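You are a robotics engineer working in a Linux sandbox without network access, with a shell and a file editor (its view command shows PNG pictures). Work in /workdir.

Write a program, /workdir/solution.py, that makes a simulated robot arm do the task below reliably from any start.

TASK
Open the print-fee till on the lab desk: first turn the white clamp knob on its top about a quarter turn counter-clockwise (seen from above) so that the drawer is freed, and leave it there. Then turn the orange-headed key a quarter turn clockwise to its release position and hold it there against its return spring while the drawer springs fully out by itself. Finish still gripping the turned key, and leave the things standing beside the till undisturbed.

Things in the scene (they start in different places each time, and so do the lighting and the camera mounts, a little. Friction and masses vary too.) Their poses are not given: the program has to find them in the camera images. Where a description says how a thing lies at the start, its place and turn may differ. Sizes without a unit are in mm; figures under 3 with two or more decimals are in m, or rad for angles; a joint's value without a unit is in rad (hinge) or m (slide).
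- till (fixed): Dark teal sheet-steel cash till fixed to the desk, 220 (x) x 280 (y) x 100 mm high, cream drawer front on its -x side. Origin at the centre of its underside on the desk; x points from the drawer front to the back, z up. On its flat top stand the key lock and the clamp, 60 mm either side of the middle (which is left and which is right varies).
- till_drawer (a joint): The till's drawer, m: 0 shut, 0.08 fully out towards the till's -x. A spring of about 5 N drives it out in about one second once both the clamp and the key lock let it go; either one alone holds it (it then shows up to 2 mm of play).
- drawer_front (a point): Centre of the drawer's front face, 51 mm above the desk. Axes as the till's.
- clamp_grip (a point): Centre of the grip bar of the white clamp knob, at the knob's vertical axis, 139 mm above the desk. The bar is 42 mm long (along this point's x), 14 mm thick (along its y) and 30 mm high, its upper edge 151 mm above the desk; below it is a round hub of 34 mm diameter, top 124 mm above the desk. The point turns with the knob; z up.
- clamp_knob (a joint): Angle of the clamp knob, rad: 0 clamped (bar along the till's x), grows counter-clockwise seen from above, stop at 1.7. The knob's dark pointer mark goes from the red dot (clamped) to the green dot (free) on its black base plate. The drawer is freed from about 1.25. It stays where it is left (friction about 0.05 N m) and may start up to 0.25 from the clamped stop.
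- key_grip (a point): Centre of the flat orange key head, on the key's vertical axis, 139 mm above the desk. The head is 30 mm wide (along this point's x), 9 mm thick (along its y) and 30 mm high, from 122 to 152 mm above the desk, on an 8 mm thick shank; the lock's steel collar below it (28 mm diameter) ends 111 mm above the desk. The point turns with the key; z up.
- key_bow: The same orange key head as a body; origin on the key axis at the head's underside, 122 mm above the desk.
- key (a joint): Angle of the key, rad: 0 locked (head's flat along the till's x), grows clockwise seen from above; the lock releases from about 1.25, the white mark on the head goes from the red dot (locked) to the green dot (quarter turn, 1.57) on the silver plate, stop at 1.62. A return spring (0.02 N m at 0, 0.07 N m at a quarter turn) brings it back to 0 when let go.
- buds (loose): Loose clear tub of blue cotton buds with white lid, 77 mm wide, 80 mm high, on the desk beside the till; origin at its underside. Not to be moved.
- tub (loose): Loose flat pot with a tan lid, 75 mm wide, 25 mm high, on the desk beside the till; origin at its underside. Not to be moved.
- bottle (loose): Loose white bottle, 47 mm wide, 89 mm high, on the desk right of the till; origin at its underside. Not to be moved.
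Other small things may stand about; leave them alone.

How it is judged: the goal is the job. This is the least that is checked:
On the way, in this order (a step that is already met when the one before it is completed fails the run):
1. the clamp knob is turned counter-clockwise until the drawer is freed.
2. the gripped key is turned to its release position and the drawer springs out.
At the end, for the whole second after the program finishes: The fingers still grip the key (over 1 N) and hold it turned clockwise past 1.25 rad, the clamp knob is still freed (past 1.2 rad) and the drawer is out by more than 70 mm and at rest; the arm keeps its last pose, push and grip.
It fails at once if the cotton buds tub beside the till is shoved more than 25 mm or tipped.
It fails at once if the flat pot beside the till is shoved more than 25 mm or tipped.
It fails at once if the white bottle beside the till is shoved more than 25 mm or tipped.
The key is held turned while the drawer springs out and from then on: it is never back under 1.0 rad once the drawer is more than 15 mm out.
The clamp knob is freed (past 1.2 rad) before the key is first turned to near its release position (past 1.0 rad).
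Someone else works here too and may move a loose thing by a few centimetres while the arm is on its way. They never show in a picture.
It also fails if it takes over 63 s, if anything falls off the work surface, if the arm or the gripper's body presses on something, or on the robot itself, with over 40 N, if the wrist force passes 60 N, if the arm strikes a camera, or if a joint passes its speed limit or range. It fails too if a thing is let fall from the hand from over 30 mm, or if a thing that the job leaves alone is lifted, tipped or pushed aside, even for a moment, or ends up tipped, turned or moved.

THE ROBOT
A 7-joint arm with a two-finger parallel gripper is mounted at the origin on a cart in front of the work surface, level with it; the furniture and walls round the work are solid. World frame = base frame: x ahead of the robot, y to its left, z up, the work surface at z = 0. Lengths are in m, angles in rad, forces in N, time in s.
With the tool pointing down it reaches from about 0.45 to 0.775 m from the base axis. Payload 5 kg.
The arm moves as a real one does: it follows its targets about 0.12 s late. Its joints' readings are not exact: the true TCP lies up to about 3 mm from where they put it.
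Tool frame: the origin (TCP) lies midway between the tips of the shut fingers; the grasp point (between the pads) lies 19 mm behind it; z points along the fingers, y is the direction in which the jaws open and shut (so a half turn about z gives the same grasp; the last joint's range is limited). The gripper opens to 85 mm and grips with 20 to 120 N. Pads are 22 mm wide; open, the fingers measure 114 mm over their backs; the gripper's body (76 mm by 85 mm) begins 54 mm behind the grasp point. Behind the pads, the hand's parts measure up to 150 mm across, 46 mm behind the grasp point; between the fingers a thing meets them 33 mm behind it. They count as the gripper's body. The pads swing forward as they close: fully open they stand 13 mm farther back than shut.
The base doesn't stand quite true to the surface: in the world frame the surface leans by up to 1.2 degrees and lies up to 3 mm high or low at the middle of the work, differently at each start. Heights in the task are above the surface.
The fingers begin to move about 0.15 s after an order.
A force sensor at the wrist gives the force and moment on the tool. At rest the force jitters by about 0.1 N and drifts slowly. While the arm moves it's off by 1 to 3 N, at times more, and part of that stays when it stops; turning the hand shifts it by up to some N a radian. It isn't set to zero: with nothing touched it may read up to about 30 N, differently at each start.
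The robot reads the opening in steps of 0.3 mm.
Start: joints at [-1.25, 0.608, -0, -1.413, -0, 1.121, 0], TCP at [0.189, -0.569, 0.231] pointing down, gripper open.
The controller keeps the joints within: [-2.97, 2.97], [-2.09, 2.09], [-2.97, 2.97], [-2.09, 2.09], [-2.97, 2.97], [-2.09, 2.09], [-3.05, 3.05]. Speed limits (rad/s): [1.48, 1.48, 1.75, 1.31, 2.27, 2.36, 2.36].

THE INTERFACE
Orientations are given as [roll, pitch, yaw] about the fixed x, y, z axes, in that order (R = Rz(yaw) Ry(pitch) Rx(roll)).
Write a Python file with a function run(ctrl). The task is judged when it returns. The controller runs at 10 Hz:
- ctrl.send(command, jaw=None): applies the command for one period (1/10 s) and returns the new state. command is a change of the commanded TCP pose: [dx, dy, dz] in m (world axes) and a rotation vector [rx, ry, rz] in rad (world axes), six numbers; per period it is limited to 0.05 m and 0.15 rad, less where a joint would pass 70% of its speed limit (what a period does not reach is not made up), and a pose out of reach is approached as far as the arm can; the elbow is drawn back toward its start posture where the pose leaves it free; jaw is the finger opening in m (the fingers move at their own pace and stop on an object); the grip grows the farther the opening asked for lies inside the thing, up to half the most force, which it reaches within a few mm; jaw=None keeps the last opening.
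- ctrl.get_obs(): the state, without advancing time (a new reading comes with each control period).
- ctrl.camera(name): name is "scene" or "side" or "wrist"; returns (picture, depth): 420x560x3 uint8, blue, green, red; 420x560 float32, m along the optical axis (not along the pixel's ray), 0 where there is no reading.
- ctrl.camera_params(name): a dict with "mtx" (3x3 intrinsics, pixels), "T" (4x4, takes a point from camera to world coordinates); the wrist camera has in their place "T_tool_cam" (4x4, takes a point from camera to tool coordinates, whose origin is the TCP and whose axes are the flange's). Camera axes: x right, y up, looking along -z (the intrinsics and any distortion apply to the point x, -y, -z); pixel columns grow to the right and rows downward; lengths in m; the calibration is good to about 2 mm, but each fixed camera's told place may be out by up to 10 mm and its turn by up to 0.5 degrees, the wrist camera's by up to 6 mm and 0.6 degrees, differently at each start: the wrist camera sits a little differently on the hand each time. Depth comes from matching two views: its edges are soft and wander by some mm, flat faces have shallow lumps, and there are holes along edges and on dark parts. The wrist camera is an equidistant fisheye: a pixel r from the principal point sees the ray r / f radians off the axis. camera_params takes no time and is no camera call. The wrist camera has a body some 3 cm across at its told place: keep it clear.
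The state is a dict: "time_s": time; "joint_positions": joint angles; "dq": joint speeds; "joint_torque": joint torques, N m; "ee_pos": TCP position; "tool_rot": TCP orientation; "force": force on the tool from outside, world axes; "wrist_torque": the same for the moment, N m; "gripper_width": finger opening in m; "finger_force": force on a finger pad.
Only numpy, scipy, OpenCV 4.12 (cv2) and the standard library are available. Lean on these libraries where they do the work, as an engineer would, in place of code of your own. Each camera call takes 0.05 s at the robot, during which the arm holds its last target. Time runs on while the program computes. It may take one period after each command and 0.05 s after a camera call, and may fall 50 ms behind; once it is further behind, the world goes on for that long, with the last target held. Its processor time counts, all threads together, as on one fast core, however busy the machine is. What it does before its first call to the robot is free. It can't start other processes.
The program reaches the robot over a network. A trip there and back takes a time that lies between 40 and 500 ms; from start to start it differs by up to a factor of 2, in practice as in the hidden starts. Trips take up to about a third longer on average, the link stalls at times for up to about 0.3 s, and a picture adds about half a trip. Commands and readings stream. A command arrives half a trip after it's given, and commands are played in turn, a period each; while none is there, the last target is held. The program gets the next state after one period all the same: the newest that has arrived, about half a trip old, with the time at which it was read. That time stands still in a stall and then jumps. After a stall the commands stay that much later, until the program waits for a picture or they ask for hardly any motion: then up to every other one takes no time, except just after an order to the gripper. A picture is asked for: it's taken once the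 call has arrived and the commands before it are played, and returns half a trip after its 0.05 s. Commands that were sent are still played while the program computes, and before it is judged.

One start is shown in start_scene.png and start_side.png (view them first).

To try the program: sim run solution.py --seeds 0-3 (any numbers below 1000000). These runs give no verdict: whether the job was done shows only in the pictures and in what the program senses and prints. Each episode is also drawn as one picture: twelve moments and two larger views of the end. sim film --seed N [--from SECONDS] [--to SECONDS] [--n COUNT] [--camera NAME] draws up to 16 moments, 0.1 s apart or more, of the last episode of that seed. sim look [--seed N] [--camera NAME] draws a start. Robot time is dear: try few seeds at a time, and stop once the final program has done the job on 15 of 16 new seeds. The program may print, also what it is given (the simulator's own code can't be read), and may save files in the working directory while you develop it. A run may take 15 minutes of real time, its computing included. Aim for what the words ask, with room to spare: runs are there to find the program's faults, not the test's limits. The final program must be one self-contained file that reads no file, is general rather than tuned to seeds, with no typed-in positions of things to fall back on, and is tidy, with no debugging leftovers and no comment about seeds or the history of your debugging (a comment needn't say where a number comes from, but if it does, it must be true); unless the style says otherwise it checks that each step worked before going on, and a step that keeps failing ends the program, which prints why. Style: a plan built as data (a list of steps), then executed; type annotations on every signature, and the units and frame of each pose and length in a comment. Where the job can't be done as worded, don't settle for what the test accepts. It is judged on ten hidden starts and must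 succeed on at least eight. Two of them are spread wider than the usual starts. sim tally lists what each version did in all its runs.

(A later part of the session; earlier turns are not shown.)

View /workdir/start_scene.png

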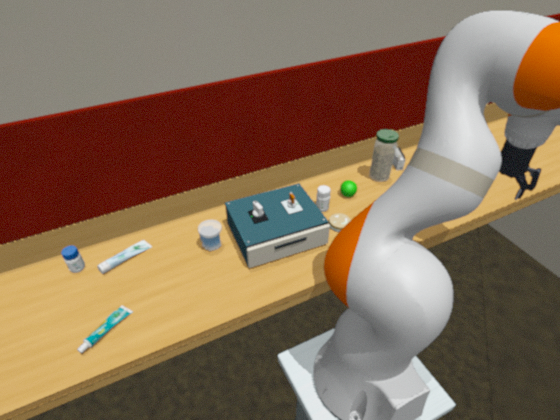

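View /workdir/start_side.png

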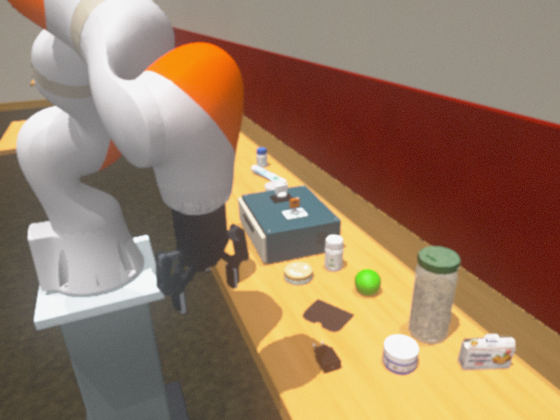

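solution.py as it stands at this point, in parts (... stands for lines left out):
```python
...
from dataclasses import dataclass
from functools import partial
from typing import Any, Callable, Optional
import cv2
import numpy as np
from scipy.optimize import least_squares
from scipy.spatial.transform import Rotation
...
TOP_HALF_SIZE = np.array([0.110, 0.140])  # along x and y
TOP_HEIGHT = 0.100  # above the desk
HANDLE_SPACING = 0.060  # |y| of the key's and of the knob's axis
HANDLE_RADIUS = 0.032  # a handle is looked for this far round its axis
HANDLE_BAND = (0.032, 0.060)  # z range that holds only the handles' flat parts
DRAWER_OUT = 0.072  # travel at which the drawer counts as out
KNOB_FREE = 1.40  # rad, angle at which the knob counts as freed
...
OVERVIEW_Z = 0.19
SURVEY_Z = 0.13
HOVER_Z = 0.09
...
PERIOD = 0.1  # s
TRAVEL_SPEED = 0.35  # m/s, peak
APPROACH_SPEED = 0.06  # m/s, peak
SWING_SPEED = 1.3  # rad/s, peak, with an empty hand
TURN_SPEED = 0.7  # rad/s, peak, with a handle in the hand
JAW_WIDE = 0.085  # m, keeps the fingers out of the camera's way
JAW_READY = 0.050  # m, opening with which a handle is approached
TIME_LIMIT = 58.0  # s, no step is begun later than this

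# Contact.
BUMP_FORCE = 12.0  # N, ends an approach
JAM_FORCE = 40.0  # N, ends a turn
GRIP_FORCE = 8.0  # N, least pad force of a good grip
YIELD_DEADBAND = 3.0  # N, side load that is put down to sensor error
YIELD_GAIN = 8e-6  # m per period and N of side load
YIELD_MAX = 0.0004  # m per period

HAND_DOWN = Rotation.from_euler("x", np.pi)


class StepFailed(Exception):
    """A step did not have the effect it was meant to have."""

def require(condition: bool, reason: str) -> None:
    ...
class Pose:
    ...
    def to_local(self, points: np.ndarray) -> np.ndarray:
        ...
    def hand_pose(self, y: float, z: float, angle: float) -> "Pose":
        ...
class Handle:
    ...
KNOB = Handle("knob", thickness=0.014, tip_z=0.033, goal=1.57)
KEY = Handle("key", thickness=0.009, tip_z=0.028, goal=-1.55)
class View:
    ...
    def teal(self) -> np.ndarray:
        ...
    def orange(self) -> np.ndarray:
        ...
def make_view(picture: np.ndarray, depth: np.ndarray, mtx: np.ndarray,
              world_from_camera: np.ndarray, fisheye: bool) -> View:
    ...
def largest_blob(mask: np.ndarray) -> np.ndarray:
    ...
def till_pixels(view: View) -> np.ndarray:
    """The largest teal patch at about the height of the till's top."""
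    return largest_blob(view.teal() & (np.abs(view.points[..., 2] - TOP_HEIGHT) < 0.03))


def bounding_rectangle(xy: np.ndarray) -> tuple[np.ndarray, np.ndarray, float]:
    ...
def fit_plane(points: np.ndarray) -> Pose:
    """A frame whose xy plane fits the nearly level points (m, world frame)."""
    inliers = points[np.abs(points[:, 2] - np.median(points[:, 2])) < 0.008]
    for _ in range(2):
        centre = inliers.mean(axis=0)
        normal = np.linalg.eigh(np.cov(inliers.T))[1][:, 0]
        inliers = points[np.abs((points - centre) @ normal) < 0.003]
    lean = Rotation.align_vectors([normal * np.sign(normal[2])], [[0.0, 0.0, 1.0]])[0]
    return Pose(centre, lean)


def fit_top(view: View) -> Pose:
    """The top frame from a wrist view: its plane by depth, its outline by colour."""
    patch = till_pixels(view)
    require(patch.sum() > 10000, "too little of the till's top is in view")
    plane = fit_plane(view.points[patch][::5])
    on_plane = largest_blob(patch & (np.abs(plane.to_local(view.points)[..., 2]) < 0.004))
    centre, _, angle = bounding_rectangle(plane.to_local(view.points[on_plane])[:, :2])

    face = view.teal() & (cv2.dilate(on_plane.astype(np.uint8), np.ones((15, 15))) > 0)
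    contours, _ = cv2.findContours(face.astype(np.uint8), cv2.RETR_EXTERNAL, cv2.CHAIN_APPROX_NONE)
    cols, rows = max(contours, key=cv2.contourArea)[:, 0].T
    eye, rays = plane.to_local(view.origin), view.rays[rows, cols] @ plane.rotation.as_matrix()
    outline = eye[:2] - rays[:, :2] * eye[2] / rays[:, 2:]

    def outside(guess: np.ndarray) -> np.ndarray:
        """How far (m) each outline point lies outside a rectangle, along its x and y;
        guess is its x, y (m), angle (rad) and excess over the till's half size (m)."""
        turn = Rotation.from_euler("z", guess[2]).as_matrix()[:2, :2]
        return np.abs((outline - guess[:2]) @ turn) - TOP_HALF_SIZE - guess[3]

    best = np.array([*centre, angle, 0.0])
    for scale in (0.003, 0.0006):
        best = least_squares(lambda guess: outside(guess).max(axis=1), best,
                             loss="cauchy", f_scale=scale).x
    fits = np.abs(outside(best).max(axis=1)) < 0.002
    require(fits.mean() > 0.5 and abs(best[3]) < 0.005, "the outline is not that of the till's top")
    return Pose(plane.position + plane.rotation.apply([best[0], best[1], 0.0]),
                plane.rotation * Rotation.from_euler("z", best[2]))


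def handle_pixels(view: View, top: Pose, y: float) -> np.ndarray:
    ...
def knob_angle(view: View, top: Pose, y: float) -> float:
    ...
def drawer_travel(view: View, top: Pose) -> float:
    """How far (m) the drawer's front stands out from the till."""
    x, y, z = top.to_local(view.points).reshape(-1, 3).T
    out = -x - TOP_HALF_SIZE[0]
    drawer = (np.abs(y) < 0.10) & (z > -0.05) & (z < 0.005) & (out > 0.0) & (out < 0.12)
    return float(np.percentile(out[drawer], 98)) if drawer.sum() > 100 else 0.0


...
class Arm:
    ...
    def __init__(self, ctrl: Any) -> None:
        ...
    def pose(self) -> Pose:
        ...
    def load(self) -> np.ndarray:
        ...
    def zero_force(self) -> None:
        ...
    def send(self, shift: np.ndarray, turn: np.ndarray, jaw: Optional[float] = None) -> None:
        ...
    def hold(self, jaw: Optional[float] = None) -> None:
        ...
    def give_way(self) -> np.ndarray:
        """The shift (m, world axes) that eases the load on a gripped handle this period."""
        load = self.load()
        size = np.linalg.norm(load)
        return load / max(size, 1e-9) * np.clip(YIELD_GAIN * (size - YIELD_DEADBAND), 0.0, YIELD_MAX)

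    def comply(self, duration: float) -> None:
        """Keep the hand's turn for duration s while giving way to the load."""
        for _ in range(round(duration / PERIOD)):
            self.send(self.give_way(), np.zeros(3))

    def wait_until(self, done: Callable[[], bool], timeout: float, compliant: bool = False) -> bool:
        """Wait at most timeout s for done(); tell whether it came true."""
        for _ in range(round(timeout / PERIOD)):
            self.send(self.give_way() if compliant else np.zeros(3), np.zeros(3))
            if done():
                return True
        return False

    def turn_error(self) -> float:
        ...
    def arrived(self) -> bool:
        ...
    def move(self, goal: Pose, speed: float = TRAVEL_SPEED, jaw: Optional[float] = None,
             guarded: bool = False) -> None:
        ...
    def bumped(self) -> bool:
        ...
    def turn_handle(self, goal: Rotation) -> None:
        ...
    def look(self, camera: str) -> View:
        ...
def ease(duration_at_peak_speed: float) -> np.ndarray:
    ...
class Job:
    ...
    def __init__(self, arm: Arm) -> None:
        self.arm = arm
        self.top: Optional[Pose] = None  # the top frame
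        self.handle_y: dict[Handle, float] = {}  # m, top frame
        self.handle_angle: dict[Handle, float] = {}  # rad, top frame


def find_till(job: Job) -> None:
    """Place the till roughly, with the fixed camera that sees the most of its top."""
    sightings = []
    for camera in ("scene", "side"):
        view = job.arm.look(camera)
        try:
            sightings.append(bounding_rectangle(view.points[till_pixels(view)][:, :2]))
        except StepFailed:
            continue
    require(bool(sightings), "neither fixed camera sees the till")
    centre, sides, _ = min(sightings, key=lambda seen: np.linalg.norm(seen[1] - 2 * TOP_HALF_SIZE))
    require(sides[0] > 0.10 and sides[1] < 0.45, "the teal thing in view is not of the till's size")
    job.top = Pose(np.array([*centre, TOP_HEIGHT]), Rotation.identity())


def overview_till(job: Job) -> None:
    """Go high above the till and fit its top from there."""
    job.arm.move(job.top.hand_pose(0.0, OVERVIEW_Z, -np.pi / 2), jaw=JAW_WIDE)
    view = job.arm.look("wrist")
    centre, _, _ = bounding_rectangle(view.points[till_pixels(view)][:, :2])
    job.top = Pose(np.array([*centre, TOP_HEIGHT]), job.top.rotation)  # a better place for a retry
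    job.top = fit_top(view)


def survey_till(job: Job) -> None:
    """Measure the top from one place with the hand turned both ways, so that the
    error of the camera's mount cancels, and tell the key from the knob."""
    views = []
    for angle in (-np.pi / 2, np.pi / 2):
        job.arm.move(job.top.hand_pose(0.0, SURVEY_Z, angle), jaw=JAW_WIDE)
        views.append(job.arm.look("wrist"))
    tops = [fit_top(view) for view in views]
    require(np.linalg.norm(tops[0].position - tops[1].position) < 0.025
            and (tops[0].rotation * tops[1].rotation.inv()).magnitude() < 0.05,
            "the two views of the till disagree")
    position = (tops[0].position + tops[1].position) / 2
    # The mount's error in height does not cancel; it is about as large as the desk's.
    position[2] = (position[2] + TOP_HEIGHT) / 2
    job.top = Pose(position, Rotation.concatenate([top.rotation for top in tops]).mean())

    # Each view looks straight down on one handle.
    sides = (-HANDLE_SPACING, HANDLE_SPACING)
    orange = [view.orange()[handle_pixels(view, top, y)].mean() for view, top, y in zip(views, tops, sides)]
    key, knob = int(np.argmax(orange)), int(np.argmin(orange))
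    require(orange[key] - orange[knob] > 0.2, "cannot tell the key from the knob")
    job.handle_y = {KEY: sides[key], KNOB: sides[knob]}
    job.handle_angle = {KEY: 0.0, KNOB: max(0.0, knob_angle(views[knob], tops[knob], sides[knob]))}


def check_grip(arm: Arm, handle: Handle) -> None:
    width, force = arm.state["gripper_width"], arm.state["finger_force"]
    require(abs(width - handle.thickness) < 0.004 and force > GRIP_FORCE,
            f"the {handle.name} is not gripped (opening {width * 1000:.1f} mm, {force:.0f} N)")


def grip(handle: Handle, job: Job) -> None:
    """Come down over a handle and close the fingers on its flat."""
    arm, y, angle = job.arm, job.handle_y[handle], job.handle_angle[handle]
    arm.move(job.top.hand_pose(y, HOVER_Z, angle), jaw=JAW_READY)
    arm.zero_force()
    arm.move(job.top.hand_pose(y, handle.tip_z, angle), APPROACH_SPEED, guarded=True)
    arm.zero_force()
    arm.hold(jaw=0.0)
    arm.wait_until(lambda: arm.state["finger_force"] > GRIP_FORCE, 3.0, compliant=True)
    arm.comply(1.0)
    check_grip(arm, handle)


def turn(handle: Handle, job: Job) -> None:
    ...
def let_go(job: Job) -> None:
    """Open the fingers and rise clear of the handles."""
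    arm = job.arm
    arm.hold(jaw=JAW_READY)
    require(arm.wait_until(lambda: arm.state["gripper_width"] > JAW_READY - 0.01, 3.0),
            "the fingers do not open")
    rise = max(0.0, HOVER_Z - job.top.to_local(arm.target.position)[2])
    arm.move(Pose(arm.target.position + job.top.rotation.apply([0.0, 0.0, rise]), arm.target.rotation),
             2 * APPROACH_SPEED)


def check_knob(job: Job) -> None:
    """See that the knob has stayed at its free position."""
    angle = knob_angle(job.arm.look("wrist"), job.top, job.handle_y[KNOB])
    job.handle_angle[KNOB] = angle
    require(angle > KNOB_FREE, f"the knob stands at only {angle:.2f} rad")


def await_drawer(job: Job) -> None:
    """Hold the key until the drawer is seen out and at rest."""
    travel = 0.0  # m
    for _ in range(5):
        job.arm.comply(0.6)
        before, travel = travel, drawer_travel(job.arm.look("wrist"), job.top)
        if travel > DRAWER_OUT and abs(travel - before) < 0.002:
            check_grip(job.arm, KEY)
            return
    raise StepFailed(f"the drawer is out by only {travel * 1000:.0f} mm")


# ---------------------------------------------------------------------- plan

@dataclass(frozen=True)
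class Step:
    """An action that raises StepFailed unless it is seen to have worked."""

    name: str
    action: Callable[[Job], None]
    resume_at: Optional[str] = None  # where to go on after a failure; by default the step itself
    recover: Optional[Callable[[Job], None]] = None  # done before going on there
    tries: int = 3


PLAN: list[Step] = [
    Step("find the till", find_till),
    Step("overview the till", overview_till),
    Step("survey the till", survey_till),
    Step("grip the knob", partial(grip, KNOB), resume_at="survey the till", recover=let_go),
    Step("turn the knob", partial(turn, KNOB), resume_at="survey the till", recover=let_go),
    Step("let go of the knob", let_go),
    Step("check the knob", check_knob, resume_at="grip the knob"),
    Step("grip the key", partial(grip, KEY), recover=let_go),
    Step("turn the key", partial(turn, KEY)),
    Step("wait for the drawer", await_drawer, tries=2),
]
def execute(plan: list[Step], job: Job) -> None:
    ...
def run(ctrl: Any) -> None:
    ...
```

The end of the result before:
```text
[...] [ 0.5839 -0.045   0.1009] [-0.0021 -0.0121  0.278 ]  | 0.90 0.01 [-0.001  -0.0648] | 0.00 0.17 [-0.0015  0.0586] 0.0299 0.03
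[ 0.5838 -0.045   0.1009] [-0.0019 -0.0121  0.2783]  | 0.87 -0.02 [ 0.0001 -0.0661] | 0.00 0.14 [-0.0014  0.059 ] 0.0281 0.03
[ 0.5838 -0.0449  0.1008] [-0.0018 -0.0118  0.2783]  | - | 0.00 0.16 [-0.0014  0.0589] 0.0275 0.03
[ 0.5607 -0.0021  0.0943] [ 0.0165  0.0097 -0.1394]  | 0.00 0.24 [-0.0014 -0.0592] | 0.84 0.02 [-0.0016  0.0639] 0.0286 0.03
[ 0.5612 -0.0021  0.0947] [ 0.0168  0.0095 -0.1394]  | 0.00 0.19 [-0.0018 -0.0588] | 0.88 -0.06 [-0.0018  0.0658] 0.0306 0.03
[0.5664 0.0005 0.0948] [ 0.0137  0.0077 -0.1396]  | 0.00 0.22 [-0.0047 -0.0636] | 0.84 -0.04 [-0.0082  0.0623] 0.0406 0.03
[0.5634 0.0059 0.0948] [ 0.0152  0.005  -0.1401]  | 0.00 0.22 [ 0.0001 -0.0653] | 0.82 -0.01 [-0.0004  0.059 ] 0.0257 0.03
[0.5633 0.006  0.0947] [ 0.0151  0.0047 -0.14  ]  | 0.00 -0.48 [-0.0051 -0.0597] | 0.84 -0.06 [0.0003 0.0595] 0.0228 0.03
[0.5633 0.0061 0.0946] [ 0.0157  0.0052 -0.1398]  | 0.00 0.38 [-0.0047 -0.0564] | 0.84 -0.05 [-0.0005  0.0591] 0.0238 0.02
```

```bash
cd /workdir; cat > dev/wrap.txt <<'E'

# ---- dev logging
import pickle as _pk, os as _os
_run=run
class _C:
    def __init__(s,c): s.c=c; s.log=[]; s.pics=[]; s.marks=[]
    def send(s,cmd,jaw=None):
        o=s.c.send(cmd,jaw); s.log.append((np.array(cmd),jaw,o)); return o
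    def get_obs(s): return s.c.get_obs()
    def camera_params(s,n): return s.c.camera_params(n)
    def camera(s,n):
        r=s.c.camera(n); s.pics.append((n,r,s.c.camera_params(n),s.c.get_obs())); return r
def run(ctrl):
    c=_C(ctrl); J=[]
    def w(st):
        def f(job):
            J[:]=[job]; i0=len(c.log)
            try: st.action(job)
            finally:
                a=job.arm; c.marks.append((st.name,i0,len(c.log),a.force_zero.copy()))
                pk=max([np.linalg.norm(l[2]['force']-a.force_zero) for l in c.log[i0:]] or [0])
                print(f"{a.state['time_s']:5.1f} {st.name:20s} pk {pk:4.1f} load {a.load().round(1)} w {a.state['gripper_width']*1e3:.1f} ff {a.state['finger_force']:.0f}", job.top.position.round(4) if 'till' in st.name else '', job.top.rotation.as_euler('xyz').round(3) if 'survey' in st.name else '', [round(v,2) for v in job.handle_angle.values()] if st.name[:5] in('surve','check') else '')
        return Step(st.name,f,st.resume_at,st.recover,st.tries)
    PLAN[:]=[w(s) for s in PLAN]
    _run(c)
    j=J[0]
    k=len([f for f in _os.listdir('/workdir/dev') if f.startswith('r_')])
    _pk.dump(dict(log=c.log,pics=c.pics,marks=c.marks,top=(j.top.position,j.top.rotation.as_quat())),open(f'/workdir/dev/r_{k}.pkl','wb')); print('saved',k)
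E
cat solution.py dev/wrap.txt > dev/t.py; sim run dev/t.py --seeds 5
```

```text
seed 5: ran (31.74 s, 0.07 s of it while the program computed)
  peaks (forces smoothed over 0.04 s; joint_speed as a share of its limit): {'wrist_N': 8.45, 'joint_speed': 0.54}
  printed:
      0.3 find the till        pk  0.0 load [ 0.1 -0.  -0.1] w 85.3 ff 0 [5.863e-01 5.000e-04 1.000e-01]  
      3.8 overview the till    pk  2.6 load [ 0.2 -0.2 -0.1] w 85.0 ff 0 [ 0.5606 -0.0021  0.0943]  
      8.8 survey the till      pk  2.1 load [ 0.5 -0.7  0. ] w 85.0 ff 0 [0.5622 0.0017 0.0973] [ 0.016  0.007 -0.14 ] [0.0, 0.23]
     14.0 grip the knob        pk 10.5 load [-1.   0.8  2.8] w 12.6 ff 62   
     17.5 turn the knob        pk  9.2 load [ 4.5 -3.8 -0.1] w 12.6 ff 61   
     19.1 let go of the knob   pk  5.6 load [-0.3 -0.3  0.6] w 50.0 ff 0   
     19.3 check the knob       pk  0.0 load [-0.1 -0.4  0.2] w 50.0 ff 0   [0.0, 1.58]
     24.9 grip the key         pk  4.9 load [0.2 0.9 3.1] w 7.8 ff 64   
     28.9 turn the key         pk  4.7 load [-2.8 -1.   1.8] w 7.8 ff 64   
     30.4 wait for the drawer  pk  3.3 load [-2.4 -1.1  1.9] w 7.8 ff 64   
    Done: the knob is freed, the key is held turned and the drawer is out.
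    saved 0
seed 5 drawn, picture: /workdir/pics/film_4_5.png
1 run
```

View /workdir/pics/film_4_5.png

```bash
cd /workdir; cat > dev/c.py <<'E'
import sys;sys.path.insert(0,'/workdir')
from solution import *
import pickle
np.set_printoptions(precision=2,suppress=True,linewidth=170)
d=pickle.load(open(f'dev/r_{sys.argv[1]}.pkl','rb'));top=Pose(d['top'][0],Rotation.from_quat(d['top'][1]))
L=d['log'];cmd=np.cumsum([l[0][:3] for l in L],0)+L[0][2]['ee_pos']
if len(sys.argv)>2:
 for n,a,b,z in d['marks']:
  if n[:4] in('grip','turn','wait'):
    print(n)
    for i in range(max(a,b-18) if n[:4]=='grip' else a,b,1 if n[:4]=='grip' else 3):
        o=L[i][2];print(f"{o['time_s']:.2f}",(cmd[i]-o['ee_pos'])*1e3,top.to_local(o['ee_pos'])*1e3,o['force']-z,round(o['wrist_torque'][2],2),round(o['tool_rot'][2],2),round(o['gripper_width']*1e3,1),round(o['finger_force']))
ims=[];pr=[]
for n,(im,dp),p,o in d['pics']:
    if n!='wrist':continue
    T=np.eye(4);T[:3,:3]=Rotation.from_euler('xyz',o['tool_rot']).as_matrix();T[:3,3]=o['ee_pos']
    v=make_view(im,dp,p['mtx'],T@p['T_tool_cam'],True);ims.append(im);print(drawer_travel(v,top))
    Q=top.to_local(v.points);m=abs(Q[...,1])<.1;c=np.zeros_like(im)+np.uint8([80,0,80])
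    for x in(-.11,-.19):cv2.line(c,(int((x+.26)*2500),0),(int((x+.26)*2500),419),(0,0,255))
    for q,cc in zip(Q[m],im[m]):
        a,b=int((q[0]+.26)*2500),int((.03-q[2])*2500)
        if 0<=a<560 and 0<=b<420:c[b,a]=cc
    pr.append(c)
s=[1,3,-1]
cv2.imwrite('dev/m.png',np.vstack([np.hstack([ims[i] for i in s]),np.hstack([pr[i] for i in s])]))
E
python3 dev/c.py 0 v
```

View /workdir/dev/m.png

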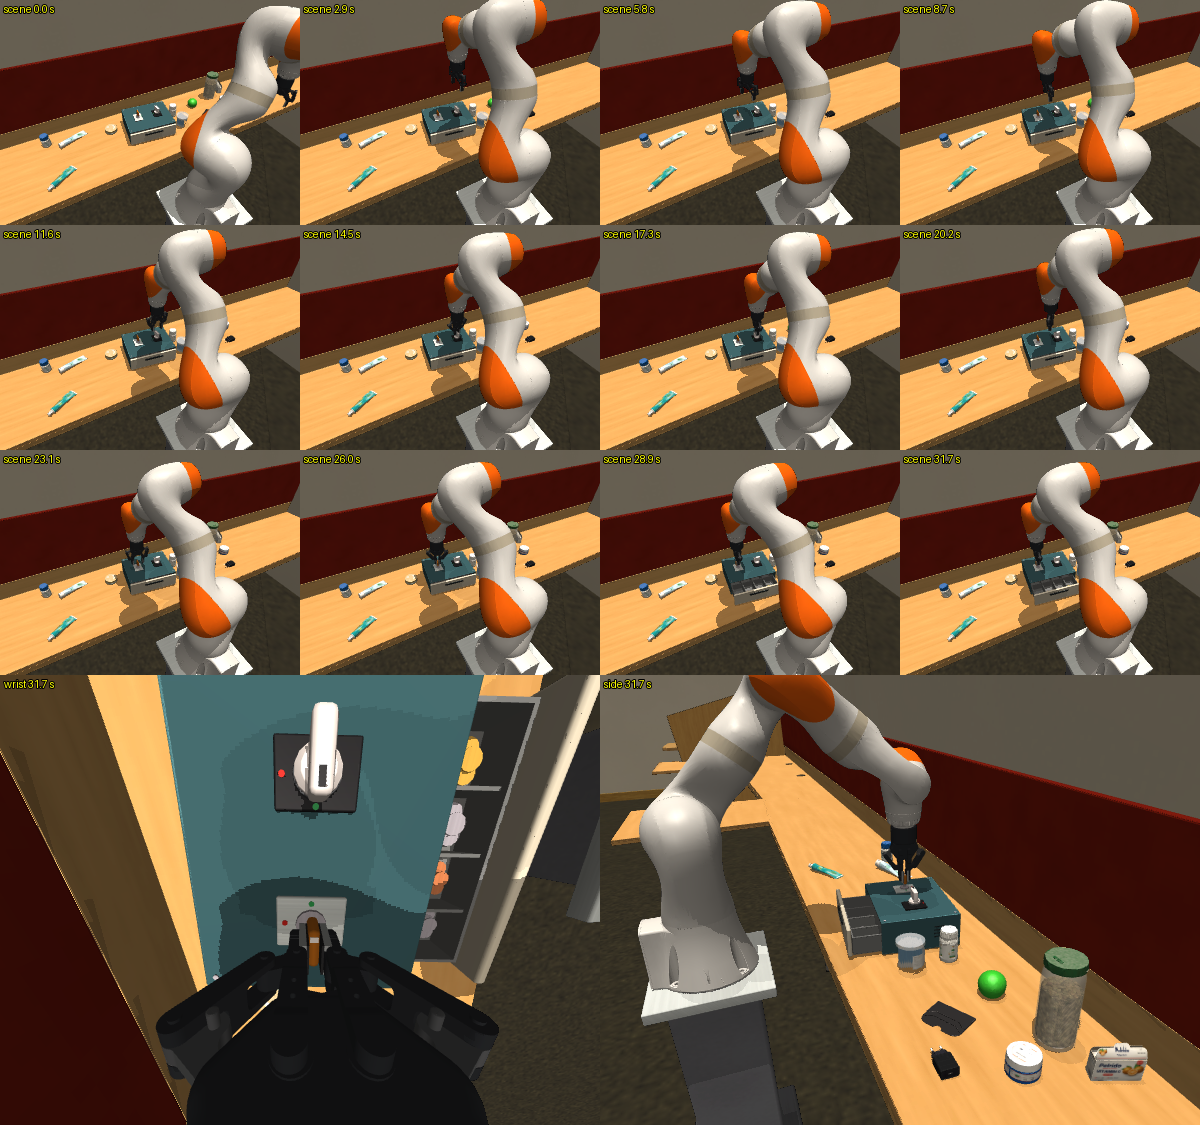

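```text
grip the knob
12.27 [ 0.01  0.05 -2.84] [ -0.03 -60.01  35.84] [0.24 0.27 0.55] 0.12 0.09 50.0 0
12.37 [ 0.03  0.01 -0.96] [ -0.04 -60.    33.96] [-0.15 -0.36  0.15] 0.13 0.09 50.0 0
12.47 [ 0.03 -0.   -0.18] [ -0.03 -60.    33.18] [0. 0. 0.] 0.13 0.09 50.0 0
12.57 [ 0.01 -0.   -0.03] [ -0.01 -60.    33.03] [-0.31 -0.14  0.2 ] 0.12 0.09 50.0 0
12.67 [ 0.01  0.   -0.01] [ -0.   -60.    33.01] [-0.5  -0.41  0.23] 0.12 0.09 50.0 0
12.77 [ 0.01  0.   -0.  ] [ -0. -60.  33.] [-0.4  -0.44  0.35] 0.12 0.09 40.5 0
12.87 [ 0.01  0.   -0.  ] [ -0.   -60.01  33.  ] [-0.21 -0.15  0.14] 0.13 0.09 25.5 0
12.97 [-0.03 -0.08 -0.11] [  0.02 -59.92  33.11] [-3.21  1.41  9.88] 0.09 0.09 12.6 62
13.07 [-0.04 -0.08 -0.1 ] [  0.01 -59.91  33.15] [-2.01  1.07  6.5 ] 0.08 0.09 12.6 62
13.17 [-0.03 -0.07 -0.08] [ -0.01 -59.91  33.16] [-1.78  1.12  5.67] 0.09 0.09 12.6 62
13.26 [-0.02 -0.07 -0.07] [ -0.02 -59.91  33.18] [-1.67  1.02  4.61] 0.08 0.09 12.6 62
13.37 [-0.01 -0.08 -0.06] [ -0.04 -59.91  33.18] [-1.16  0.9   3.85] 0.09 0.09 12.6 62
13.47 [ 0.   -0.08 -0.05] [ -0.06 -59.91  33.18] [-1.09  0.69  3.57] 0.09 0.09 12.6 62
13.57 [-0.   -0.08 -0.06] [ -0.05 -59.91  33.19] [-1.16  0.89  3.17] 0.09 0.09 12.6 62
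13.67 [ 0.   -0.07 -0.05] [ -0.06 -59.91  33.19] [-1.01  0.82  2.73] 0.09 0.09 12.6 62
13.77 [ 0.   -0.08 -0.05] [ -0.06 -59.9   33.19] [-1.08  0.77  2.51] 0.08 0.09 12.6 62
13.87 [-0.01 -0.07 -0.06] [ -0.05 -59.91  33.2 ] [-0.86  0.83  2.48] 0.08 0.09 12.6 62
13.97 [ 0.   -0.07 -0.06] [ -0.06 -59.91  33.2 ] [-1.    0.82  2.76] 0.09 0.09 12.6 62
turn the knob
14.07 [ 0.   -0.07 -0.06] [ -0.06 -59.91  33.2 ] [-0.98  0.62  2.49] 0.09 0.09 12.6 62
14.37 [-0.02 -0.05 -0.06] [ -0.04 -59.93  33.2 ] [-0.78  0.26  2.3 ] 0.06 0.11 12.6 62
14.67 [-0.04  0.02 -0.07] [ -0.   -59.99  33.21] [-0.48 -0.48  2.65] 0.07 0.2 12.6 61
14.97 [-0.06  0.13 -0.07] [  0.03 -60.1   33.22] [-0.1  -1.85  2.92] 0.1 0.35 12.6 62
15.26 [-0.13  0.26 -0.08] [  0.12 -60.23  33.24] [-0.42 -3.6   2.08] 0.11 0.52 12.6 61
15.57 [-0.21  0.34 -0.09] [  0.21 -60.33  33.27] [ 1.31 -5.06  0.72] 0.13 0.69 12.6 61
15.87 [-0.3   0.39 -0.11] [  0.34 -60.44  33.29] [ 3.61 -7.49  0.42] 0.15 0.89 12.6 61
16.17 [-0.38  0.4  -0.12] [  0.49 -60.53  33.31] [ 4.66 -7.38 -1.09] 0.16 1.08 12.6 61
16.47 [-0.44  0.39 -0.16] [  0.64 -60.6   33.33] [ 6.55 -6.4  -0.86] 0.17 1.25 12.6 61
16.77 [-0.46  0.35 -0.17] [  0.77 -60.65  33.33] [ 5.31 -6.1  -0.08] 0.17 1.37 12.6 61
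17.07 [-0.47  0.27 -0.16] [  0.86 -60.64  33.31] [ 5.87 -4.88 -0.44] 0.15 1.42 12.6 61
17.37 [-0.41  0.23 -0.15] [  0.89 -60.65  33.3 ] [ 4.82 -4.14  0.02] 0.16 1.43 12.6 61
grip the key
23.20 [ 0.03  0.02 -0.91] [-0.04 59.99 28.91] [ 0.06 -0.02 -0.04] 0.07 -0.14 50.0 0
23.30 [ 0.03  0.01 -0.17] [-0.03 59.99 28.17] [0. 0. 0.] 0.08 -0.14 50.0 0
23.41 [ 0.01  0.   -0.02] [-0.01 59.99 28.02] [ 0.38 -0.11  0.08] 0.08 -0.14 50.0 0
23.50 [ 0.01 -0.01 -0.  ] [-0.01 60.   28.  ] [ 0.53 -0.15  0.35] 0.08 -0.14 50.0 0
23.60 [ 0.01 -0.    0.  ] [-0. 60. 28.] [ 0.35 -0.1   0.29] 0.07 -0.14 40.5 0
23.71 [ 0. -0. -0.] [-0. 60. 28.] [0.36 0.12 0.36] 0.07 -0.14 24.1 0
23.80 [ 0.01  0.   -0.  ] [-0.01 59.99 28.  ] [ 0.38 -0.09  0.28] 0.08 -0.14 10.5 0
23.90 [-0.04 -0.12 -0.13] [ 0.02 60.12 28.13] [-0.55  1.18  4.73] 0.11 -0.14 7.8 64
24.00 [-0.04 -0.11 -0.12] [ 0.03 60.12 28.13] [-0.55  1.04  4.52] 0.1 -0.14 7.8 64
24.10 [-0.05 -0.12 -0.12] [ 0.03 60.13 28.14] [-0.61  1.1   4.49] 0.1 -0.14 7.8 64
24.20 [-0.05 -0.11 -0.1 ] [ 0.03 60.12 28.14] [-0.55  1.07  4.24] 0.11 -0.14 7.8 64
24.30 [-0.05 -0.11 -0.1 ] [ 0.02 60.13 28.15] [-0.4   1.1   3.95] 0.1 -0.14 7.8 64
24.40 [-0.04 -0.11 -0.09] [ 0.02 60.13 28.15] [-0.32  1.17  3.5 ] 0.11 -0.14 7.8 64
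24.51 [-0.05 -0.09 -0.09] [ 0.02 60.11 28.15] [-0.09  0.98  3.31] 0.1 -0.14 7.8 64
24.60 [-0.05 -0.1  -0.09] [ 0.03 60.13 28.16] [-0.17  0.97  3.21] 0.1 -0.14 7.8 64
24.70 [-0.05 -0.1  -0.09] [ 0.02 60.12 28.16] [-0.03  0.95  2.99] 0.11 -0.14 7.8 64
24.81 [-0.05 -0.1  -0.09] [ 0.02 60.13 28.16] [0.12 0.89 3.13] 0.1 -0.14 7.8 64
24.90 [-0.05 -0.1  -0.09] [ 0.02 60.12 28.16] [0.16 0.86 3.11] 0.11 -0.14 7.8 64
turn the key
25.00 [-0.05 -0.1  -0.09] [ 0.02 60.12 28.16] [0.02 0.87 2.85] 0.11 -0.14 7.8 64
25.30 [-0.04 -0.11 -0.09] [ 0.02 60.14 28.17] [0.17 1.   2.9 ] 0.13 -0.16 7.8 64
25.60 [-0.   -0.09 -0.08] [-0.02 60.12 28.16] [-0.45  0.96  2.91] 0.12 -0.24 7.8 64
25.90 [ 0.01 -0.06 -0.07] [-0.03 60.08 28.16] [-1.19  0.63  2.56] 0.1 -0.36 7.8 64
26.20 [ 0.05 -0.04 -0.05] [-0.07 60.05 28.14] [-1.23  0.6   3.4 ] 0.07 -0.53 7.8 64
26.50 [ 0.09 -0.01 -0.03] [-0.11 60.02 28.13] [-0.86  0.59  2.51] 0.03 -0.72 7.8 64
26.80 [ 0.15  0.02 -0.01] [-0.16 59.98 28.11] [-2.91 -0.99  2.63] 0.01 -0.92 7.8 64
27.10 [0.2  0.04 0.  ] [-0.22 59.95 28.11] [-2.05 -0.96  3.13] -0.04 -1.12 7.8 64
27.40 [0.25 0.04 0.04] [-0.29 59.94 28.09] [-2.78 -0.84  2.14] -0.05 -1.31 7.8 64
27.70 [0.28 0.04 0.05] [-0.34 59.93 28.1 ] [-3.3  -0.98  3.21] -0.1 -1.48 7.8 64
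28.00 [0.3  0.12 0.07] [-0.36 59.83 28.1 ] [-2.76 -1.37  2.6 ] -0.11 -1.6 7.8 64
28.30 [0.29 0.05 0.07] [-0.37 59.9  28.11] [-2.59 -0.65  1.44] -0.12 -1.67 7.8 64
28.60 [0.29 0.06 0.06] [-0.37 59.89 28.11] [-2.9  -0.71  1.7 ] -0.12 -1.69 7.8 64
28.90 [0.28 0.07 0.06] [-0.37 59.88 28.12] [-2.78 -0.97  1.85] -0.11 -1.69 7.8 64
wait for the drawer
29.01 [0.27 0.07 0.05] [-0.36 59.88 28.13] [-2.56 -0.76  1.81] -0.12 -1.69 7.8 64
29.30 [0.27 0.08 0.06] [-0.36 59.87 28.13] [-2.58 -1.04  1.85] -0.12 -1.69 7.8 64
29.76 [0.26 0.08 0.05] [-0.36 59.87 28.14] [-2.39 -0.94  1.74] -0.13 -1.69 7.8 64
30.06 [0.25 0.09 0.04] [-0.35 59.85 28.15] [-2.37 -1.07  2.  ] -0.12 -1.69 7.8 64
0.027414614512409775
0.02432902828713524
0.021044805177885803
0.01962899402031939
0.08956390663775197
0.08901022324084568
```

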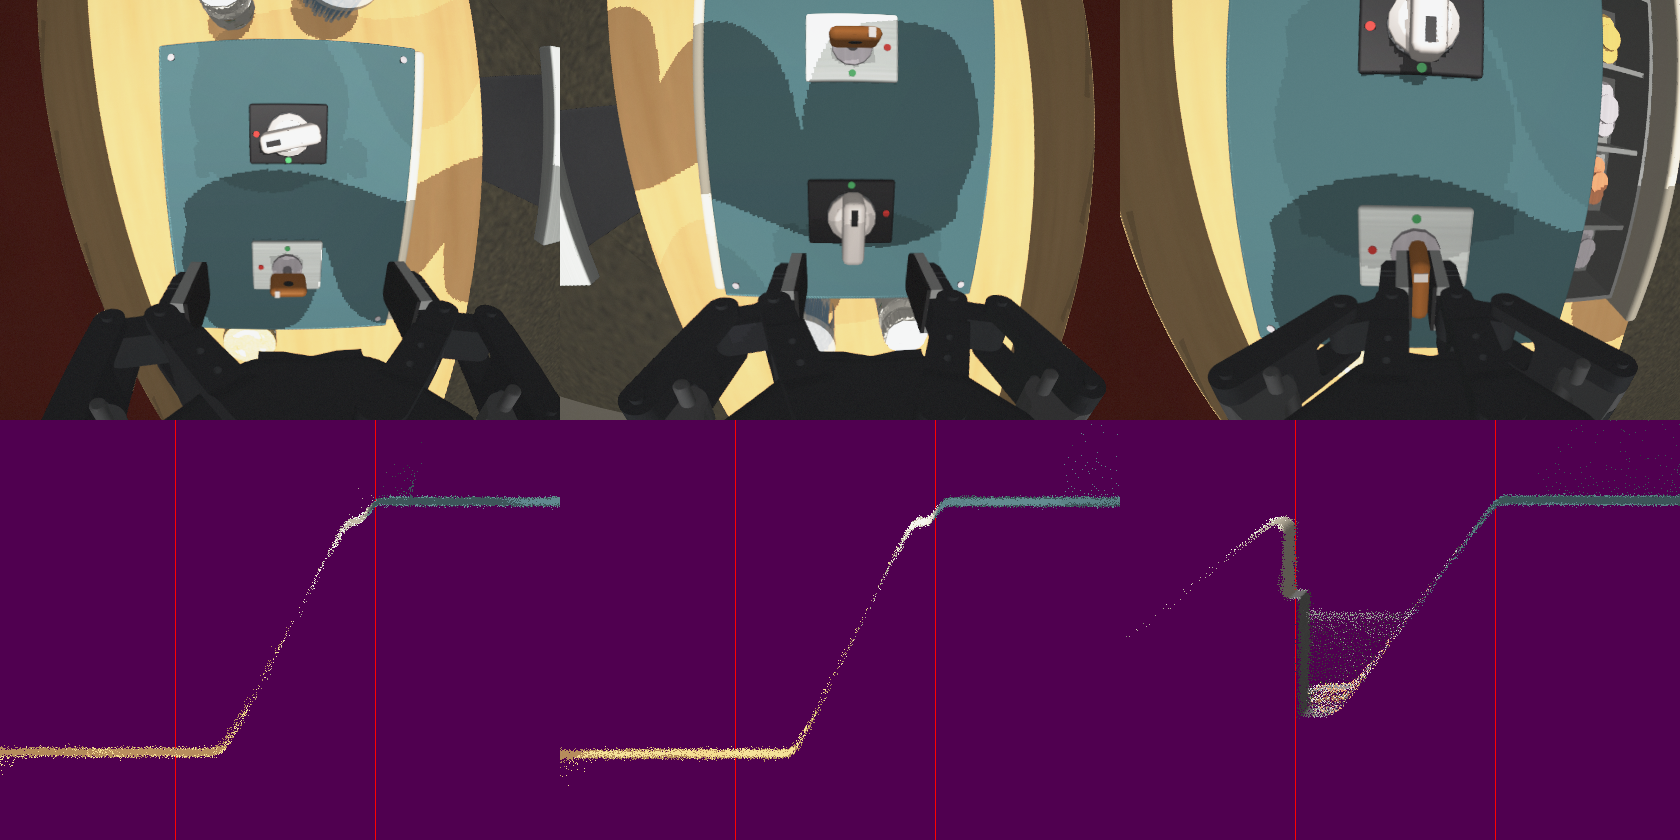

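```bash
cd /workdir; python3 - <<'E'
s=open('solution.py').read()
def R(a,b):
    global s
    assert s.count(a)==1,a
    s=s.replace(a,b)
R('''YIELD_DEADBAND = 3.0  # N, side load that is put down to sensor error
YIELD_GAIN = 8e-6  # m per period and N of side load
YIELD_MAX = 0.0004  # m per period
''','''YIELD_DEADBAND = 3.0  # N, load that is put down to sensor error
# m per period and N along world x, y, z: low enough to be stable over a slow link,
# and lowest along z, where the arm is stiffest.
YIELD_GAIN = np.array([8e-6, 8e-6, 2e-6])
''')
R('''        return load / max(size, 1e-9) * np.clip(YIELD_GAIN * (size - YIELD_DEADBAND), 0.0, YIELD_MAX)
''','''        return YIELD_GAIN * load / max(size, 1e-9) * np.clip(size - YIELD_DEADBAND, 0.0, JAM_FORCE)
''')
R('''TIME_LIMIT =''','''WAIT_LIMIT = 3.0  # s, longest wait for the arm or the fingers to follow an order
TIME_LIMIT =''')
R('''    """How far (m) the drawer's front stands out from the till."""
    x, y, z = top.to_local(view.points).reshape(-1, 3).T
    out = -x - TOP_HALF_SIZE[0]
    drawer = (np.abs(y) < 0.10) & (z > -0.05) & (z < 0.005) & (out > 0.0) & (out < 0.12)
    return float(np.percentile(out[drawer], 98)) if drawer.sum() > 100 else 0.0
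''','''    """How far (m) the inner face of the drawer's front stands out from the till."""
    x, y, z = top.to_local(view.points).reshape(-1, 3).T  # m, top frame
    out = -x - TOP_HALF_SIZE[0]
    out = out[(np.abs(y) < 0.125) & (z > -0.035) & (z < -0.012) & (out > 0.0) & (out < 0.12)]
    # The face is a dense sheet of points; the depth smeared over edges is sparse.
    counts, edges = np.histogram(out, bins=60, range=(0.0, 0.12))
    face = out[np.abs(out - edges[np.argmax(counts)] - 0.001) < 0.005]
    return float(np.median(face)) if len(face) > 50 else 0.0
''')
a=s.index('    def wait_until');b=s.index('    def look(')
s=s[:a]+'''    def wait_until(self, done: Callable[[], bool], compliant: bool = False) -> bool:
        """Wait at most WAIT_LIMIT for done(); tell whether it came true."""
        for _ in range(round(WAIT_LIMIT / PERIOD)):
            self.send(self.give_way() if compliant else np.zeros(3), np.zeros(3))
            if done():
                return True
        return False

    def turn_error(self) -> float:
        """Angle (rad) between the commanded orientation and the one last read."""
        return (self.target.rotation * self.pose().rotation.inv()).magnitude()

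    def has_turned(self) -> bool:
        return self.turn_error() < 0.02  # rad

    def has_arrived(self) -> bool:
        distance = np.linalg.norm(self.target.position - self.pose().position)
        return distance < 0.0004 and self.turn_error() < 0.003  # m, rad

    def is_gripping(self) -> bool:
        return self.state["finger_force"] > GRIP_FORCE

    def is_open(self) -> bool:
        return self.state["gripper_width"] > 0.8 * JAW_READY

    def turn_to(self, goal: Rotation) -> np.ndarray:
        """Rotation vector (rad, world axes) to goal, by the way round on which the hand's
        yaw does not pass a half turn, where the last joint's range ends."""
        turn = (goal * self.target.rotation.inv()).as_rotvec()
        yaw_change = goal.as_euler("xyz")[2] - self.target.rotation.as_euler("xyz")[2]
        if abs(yaw_change - turn[2]) > np.pi:
            turn *= 1.0 - 2 * np.pi / np.linalg.norm(turn)
        return turn

    def move(self, goal: Pose, speed: float = TRAVEL_SPEED, jaw: Optional[float] = None,
             guarded: bool = False) -> None:
        """Go straight to goal (world frame) at up to speed m/s and come to rest; jaw in m.
        A guarded move goes back to where it began if the hand meets something."""
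        start = self.target

        def guard() -> None:
            if guarded and np.linalg.norm(self.load()) > BUMP_FORCE:
                self.move(start)
                raise StepFailed("the hand met something on its way")

        for _ in range(3):
            shift, turn = goal.position - self.target.position, self.turn_to(goal.rotation)
            for share in ease(max(np.linalg.norm(shift) / speed, np.linalg.norm(turn) / SWING_SPEED)):
                self.send(shift * share, turn * share, jaw)
                jaw = None
                guard()
            for _ in range(round(WAIT_LIMIT / PERIOD)):
                self.hold()
                guard()
                if self.has_arrived():
                    return
            self.target = self.pose()  # the controller drops what a period does not reach
        raise StepFailed("the arm cannot reach the pose")

    def turn_handle(self, goal: Rotation) -> None:
        """Turn the hand to goal (world frame), giving way to the handle's fixed axis."""
        turn = self.turn_to(goal)
        for share in ease(np.linalg.norm(turn) / TURN_SPEED):
            require(np.linalg.norm(self.load()) < JAM_FORCE, "the handle jams")
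            self.send(self.give_way(), turn * share)
        require(self.wait_until(self.has_turned, compliant=True), "the hand did not finish the turn")

'''+s[b:]
R('arm.wait_until(lambda: arm.state["finger_force"] > GRIP_FORCE, 3.0, compliant=True)','arm.wait_until(arm.is_gripping, compliant=True)')
R('''    require(arm.wait_until(lambda: arm.state["gripper_width"] > JAW_READY - 0.01, 3.0),
            "the fingers do not open")
    rise = max(0.0, HOVER_Z - job.top.to_local(arm.target.position)[2])
''','''    require(arm.wait_until(arm.is_open), "the fingers do not open")
    rise = max(0.0, HOVER_Z - job.top.to_local(arm.target.position)[2])  # m, top frame
''')
R('''    width, force = arm.state["gripper_width"], arm.state["finger_force"]
    require(abs(width - handle.thickness) < 0.004 and force > GRIP_FORCE,''','''    width, force = arm.state["gripper_width"], arm.state["finger_force"]  # m, N
    require(abs(width - handle.thickness) < 0.004 and arm.is_gripping(),''')
R('''        self.top: Optional[Pose] = None  # the top frame
''','''        self.top: Optional[Pose] = None  # the top frame, in the world frame
        # The same as the wrist camera places it, with its mount's error, when the
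        # hand is turned as it is at the end of each handle's turn.
        self.top_as_seen: dict[Handle, Pose] = {}
''')
R('''    job.top = Pose(position, Rotation.concatenate([top.rotation for top in tops]).mean())
''','''    job.top = Pose(position, Rotation.concatenate([top.rotation for top in tops]).mean())
    job.top_as_seen = {KEY: tops[0], KNOB: tops[1]}
''')
R('knob_angle(job.arm.look("wrist"), job.top, job','knob_angle(job.arm.look("wrist"), job.top_as_seen[KNOB], job')
R('drawer_travel(job.arm.look("wrist"), job.top)','drawer_travel(job.arm.look("wrist"), job.top_as_seen[KEY])')
R('abs(travel - before) < 0.002:','abs(travel - before) < 0.002:  # m')
R('''def check_knob(''','''def ease_load(job: Job) -> None:
    """Keep the grip and let the load on the handle die down."""
    job.arm.comply(1.5)


def check_knob(''')
R('''    Step("turn the key", partial(turn, KEY)),''','''    # From here on the key is never let go: it would spring back.
    Step("turn the key", partial(turn, KEY), recover=ease_load),''')
R('''    def outside(guess: np.ndarray) -> np.ndarray:
        """How far (m) each outline point lies outside a rectangle, along its x and y;
        guess is its x, y (m), angle (rad) and excess over the till's half size (m)."""
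        turn = Rotation.from_euler("z", guess[2]).as_matrix()[:2, :2]
        return np.abs((outline - guess[:2]) @ turn) - TOP_HALF_SIZE - guess[3]

    best = np.array([*centre, angle, 0.0])
    for scale in (0.003, 0.0006):
        best = least_squares(lambda guess: outside(guess).max(axis=1), best,
                             loss="cauchy", f_scale=scale).x
    fits = np.abs(outside(best).max(axis=1)) < 0.002
''','''    def outside(guess: np.ndarray) -> np.ndarray:
        """How far (m) each outline point lies outside a rectangle; guess is its x, y (m)
        and angle (rad) in the plane's frame, and its excess over the till's half size (m)."""
        turn = Rotation.from_euler("z", guess[2]).as_matrix()[:2, :2]
        return (np.abs((outline - guess[:2]) @ turn) - TOP_HALF_SIZE - guess[3]).max(axis=1)

    best = np.array([*centre, angle, 0.0])
    for scale in (0.003, 0.0006):  # m; the robust loss discounts edges hidden by the fingers
        best = least_squares(outside, best, loss="cauchy", f_scale=scale).x
    fits = np.abs(outside(best)) < 0.002  # m
''')
R('''    outline = eye[:2] - rays[:, :2] * eye[2] / rays[:, 2:]''','''    outline = eye[:2] - rays[:, :2] * eye[2] / rays[:, 2:]  # m, the plane's frame''')
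R('''[..., 2]) < 0.004))''','''[..., 2]) < 0.004))  # m''')
R('''- TOP_HEIGHT) < 0.03))''','''- TOP_HEIGHT) < 0.03))  # m''')
R('''< 0.008]''','''< 0.008]  # m''')
R('''@ normal) < 0.003]''','''@ normal) < 0.003]  # m''')
R('''    centre, sides, _ = min(sightings, key=lambda seen: np.linalg.norm(seen[1] - 2 * TOP_HALF_SIZE))
''','''    misfits = [np.linalg.norm(sides - 2 * TOP_HALF_SIZE) for _, sides, _ in sightings]
    centre, sides, _ = sightings[int(np.argmin(misfits))]  # m, world frame
''')
R('"""Place the till roughly, with the fixed camera that sees the most of its top."""','"""Place the till roughly, with the fixed camera whose view best fits its size."""')
R('''    require(np.linalg.norm(tops[0].position - tops[1].position) < 0.025
            and (tops[0].rotation * tops[1].rotation.inv()).magnitude() < 0.05,
            "the two views of the till disagree")
    position = (tops[0].position + tops[1].position) / 2
''','''    require(np.linalg.norm(tops[0].position - tops[1].position) < 0.025  # m
            and (tops[0].rotation * tops[1].rotation.inv()).magnitude() < 0.05,  # rad
            "the two views of the till disagree")
    position = (tops[0].position + tops[1].position) / 2  # m, world frame
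''')
R('''    # The mount's error in height does not cancel; it is about as large as the desk's.
''','''    # The mount's error in height does not cancel, so the till's known height counts as much.
''')
R('''    sides = (-HANDLE_SPACING, HANDLE_SPACING)
''','''    sides = (-HANDLE_SPACING, HANDLE_SPACING)  # m, y in the top frame
''')
R('''    centre, _, _ = bounding_rectangle(view.points[till_pixels(view)][:, :2])
''','''    centre, _, _ = bounding_rectangle(view.points[till_pixels(view)][:, :2])  # m, world frame
''')
open('solution.py','w').write(s)
E
cat >> dev/wrap.txt <<'E'
_dt=drawer_travel
def drawer_travel(v,t):
    r=_dt(v,t); print('      drawer',round(r*1e3,1)); return r
E
python3 dev/c.py 0; cat solution.py dev/wrap.txt > dev/t.py; sim run dev/t.py --seeds 2-4;  sim run dev/t.py --seeds 6
```

```text
0.01232654072769332
0.013285362092139263
0.00972426119150193
0.009998901372684929
0.0826178484270395
0.08248319267994882
seed 2: ran (31.64 s, 0.14 s of it while the program computed)
  peaks (forces smoothed over 0.04 s; joint_speed as a share of its limit): {'wrist_N': 10.08, 'joint_speed': 0.51}
  printed:
      0.2 find the till        pk  0.0 load [-0.   0.1  0.1] w 85.3 ff 0 [ 0.6242 -0.0146  0.1   ]  
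      3.8 overview the till    pk  3.8 load [-0.1 -0.4  0.3] w 85.0 ff 0 [ 0.6111 -0.0191  0.0978]  
      8.6 survey the till      pk  3.0 load [-0.2 -0.  -0.1] w 85.0 ff 0 [ 0.6126 -0.0235  0.0989] [ 0.014 -0.001  0.119] [0.0, 0.2]
     13.8 grip the knob        pk  6.1 load [-1.2  0.4  4.5] w 12.6 ff 62   
     17.4 turn the knob        pk  6.1 load [-1.   0.4  2.9] w 12.6 ff 61   
     19.1 let go of the knob   pk  7.7 load [-0.8  0.1  0.3] w 50.0 ff 0   
     19.4 check the knob       pk  0.0 load [-0.8  0.1  0.3] w 50.0 ff 0   [0.0, 1.58]
     24.8 grip the key         pk 15.8 load [-1.2  0.8  3.8] w 7.8 ff 64   
     28.8 turn the key         pk 10.3 load [ 4.7  4.3 -0.6] w 7.8 ff 63   
          drawer 78.9
          drawer 79.2
     30.3 wait for the drawer  pk  5.9 load [2.5 2.6 1.3] w 7.8 ff 63   
    Done: the knob is freed, the key is held turned and the drawer is out.
    saved 3
seed 3: ran (32.42 s, 0.14 s of it while the program computed)
  peaks (forces smoothed over 0.04 s; joint_speed as a share of its limit): {'wrist_N': 8.18, 'joint_speed': 0.51}
  printed:
      0.3 find the till        pk  0.0 load [-0.1 -0.1 -0.1] w 85.3 ff 0 [ 0.6058 -0.0387  0.1   ]  
      3.8 overview the till    pk  3.0 load [-0.2 -0.3 -0.3] w 85.0 ff 0 [ 0.5856 -0.0458  0.1008]  
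      9.0 survey the till      pk  2.1 load [-0.4 -0.1 -0.2] w 85.0 ff 0 [ 0.5846 -0.0458  0.1004] [ 0.002 -0.016  0.278] [0.0, 0.13]
     14.4 grip the knob        pk  7.0 load [-1.   0.8  4.7] w 12.6 ff 61   
     18.1 turn the knob        pk  6.0 load [ 0.6 -0.2  3.1] w 12.6 ff 61   
     19.7 let go of the knob   pk  3.3 load [ 0.5 -0.   0.2] w 50.0 ff 0   
     19.9 check the knob       pk  0.0 load [ 0.3 -0.2  0.2] w 50.0 ff 0   [0.0, 1.57]
     25.5 grip the key         pk  7.0 load [-1.3  1.4  4.4] w 7.8 ff 63   
     29.5 turn the key         pk  8.9 load [2.9 4.3 0. ] w 7.8 ff 62   
          drawer 79.4
          drawer 79.5
     31.1 wait for the drawer  pk  5.0 load [1.9 2.9 1.2] w 7.8 ff 62   
    Done: the knob is freed, the key is held turned and the drawer is out.
    saved 1
seed 4: ran (31.57 s, 0.14 s of it while the program computed)
  peaks (forces smoothed over 0.04 s; joint_speed as a share of its limit): {'wrist_N': 6.3, 'joint_speed': 0.5}
  printed:
      0.2 find the till        pk  0.0 load [-0.1  0.1  0. ] w 85.3 ff 0 [ 0.5627 -0.0845  0.1   ]  
      3.4 overview the till    pk  3.0 load [0.3 0.5 0.1] w 85.0 ff 0 [ 0.5499 -0.077   0.0983]  
      8.4 survey the till      pk  3.0 load [0.8 0.6 0.1] w 85.0 ff 0 [ 0.549  -0.0762  0.0991] [-0.009  0.014 -0.355] [0.0, 0.08]
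     13.8 grip the knob        pk  6.2 load [-1.1  0.1  4.5] w 12.9 ff 62   
     17.6 turn the knob        pk  5.7 load [ 2.  -1.8  2.5] w 12.9 ff 62   
     19.2 let go of the knob   pk  3.5 load [0.2 0.5 0.1] w 50.0 ff 0   
     19.4 check the knob       pk  0.0 load [0.3 0.4 0.1] w 50.0 ff 0   [0.0, 1.6]
     24.8 grip the key         pk 16.8 load [-0.5  1.2  3.7] w 8.2 ff 63   
     28.8 turn the key         pk  6.1 load [ 3.4  1.8 -1. ] w 8.2 ff 62   
          drawer 79.4
          drawer 79.5
     30.2 wait for the drawer  pk  3.9 load [ 2.6  1.3 -0. ] w 8.2 ff 63   
    Done: the knob is freed, the key is held turned and the drawer is out.
    saved 2
seed 2 drawn, picture: /workdir/pics/film_7_2.png
seed 3 drawn, picture: /workdir/pics/film_7_3.png
seed 4 drawn, picture: /workdir/pics/film_7_4.png
3 run
seed 6: ran (32.67 s, 0.07 s of it while the program computed)
  peaks (forces smoothed over 0.04 s; joint_speed as a share of its limit): {'wrist_N': 6.58, 'joint_speed': 0.54}
  printed:
      0.2 find the till        pk  0.0 load [0.1 0.1 0.2] w 85.3 ff 0 [ 0.5602 -0.0449  0.1   ]  
      3.7 overview the till    pk  3.7 load [ 0.1 -0.4 -0.3] w 85.0 ff 0 [ 0.5373 -0.043   0.1047]  
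      8.5 survey the till      pk  2.8 load [-0.6 -0.8  0.1] w 85.0 ff 0 [ 0.5384 -0.0437  0.1025] [0.009 0.017 0.317] [0.0, 0.15]
     14.0 grip the knob        pk  6.3 load [-0.9  0.3  4.7] w 12.6 ff 61   
     17.8 turn the knob        pk  7.4 load [ 5.  -1.5  0.5] w 12.6 ff 61   
     19.7 let go of the knob   pk  5.2 load [ 0.7 -0.5 -0.2] w 50.0 ff 0   
     20.0 check the knob       pk  0.0 load [ 0.9 -0.6  0. ] w 50.0 ff 0   [0.0, 1.61]
     25.7 grip the key         pk  7.2 load [-0.9  0.3  4.1] w 7.8 ff 64   
     29.7 turn the key         pk  4.5 load [1.4 2.9 0.5] w 7.8 ff 63   
          drawer 81.1
          drawer 81.0
     31.4 wait for the drawer  pk  3.1 load [1.3 2.4 1. ] w 7.8 ff 63   
    Done: the knob is freed, the key is held turned and the drawer is out.
    saved 4
seed 6 drawn, picture: /workdir/pics/film_8_6.png
1 run
```

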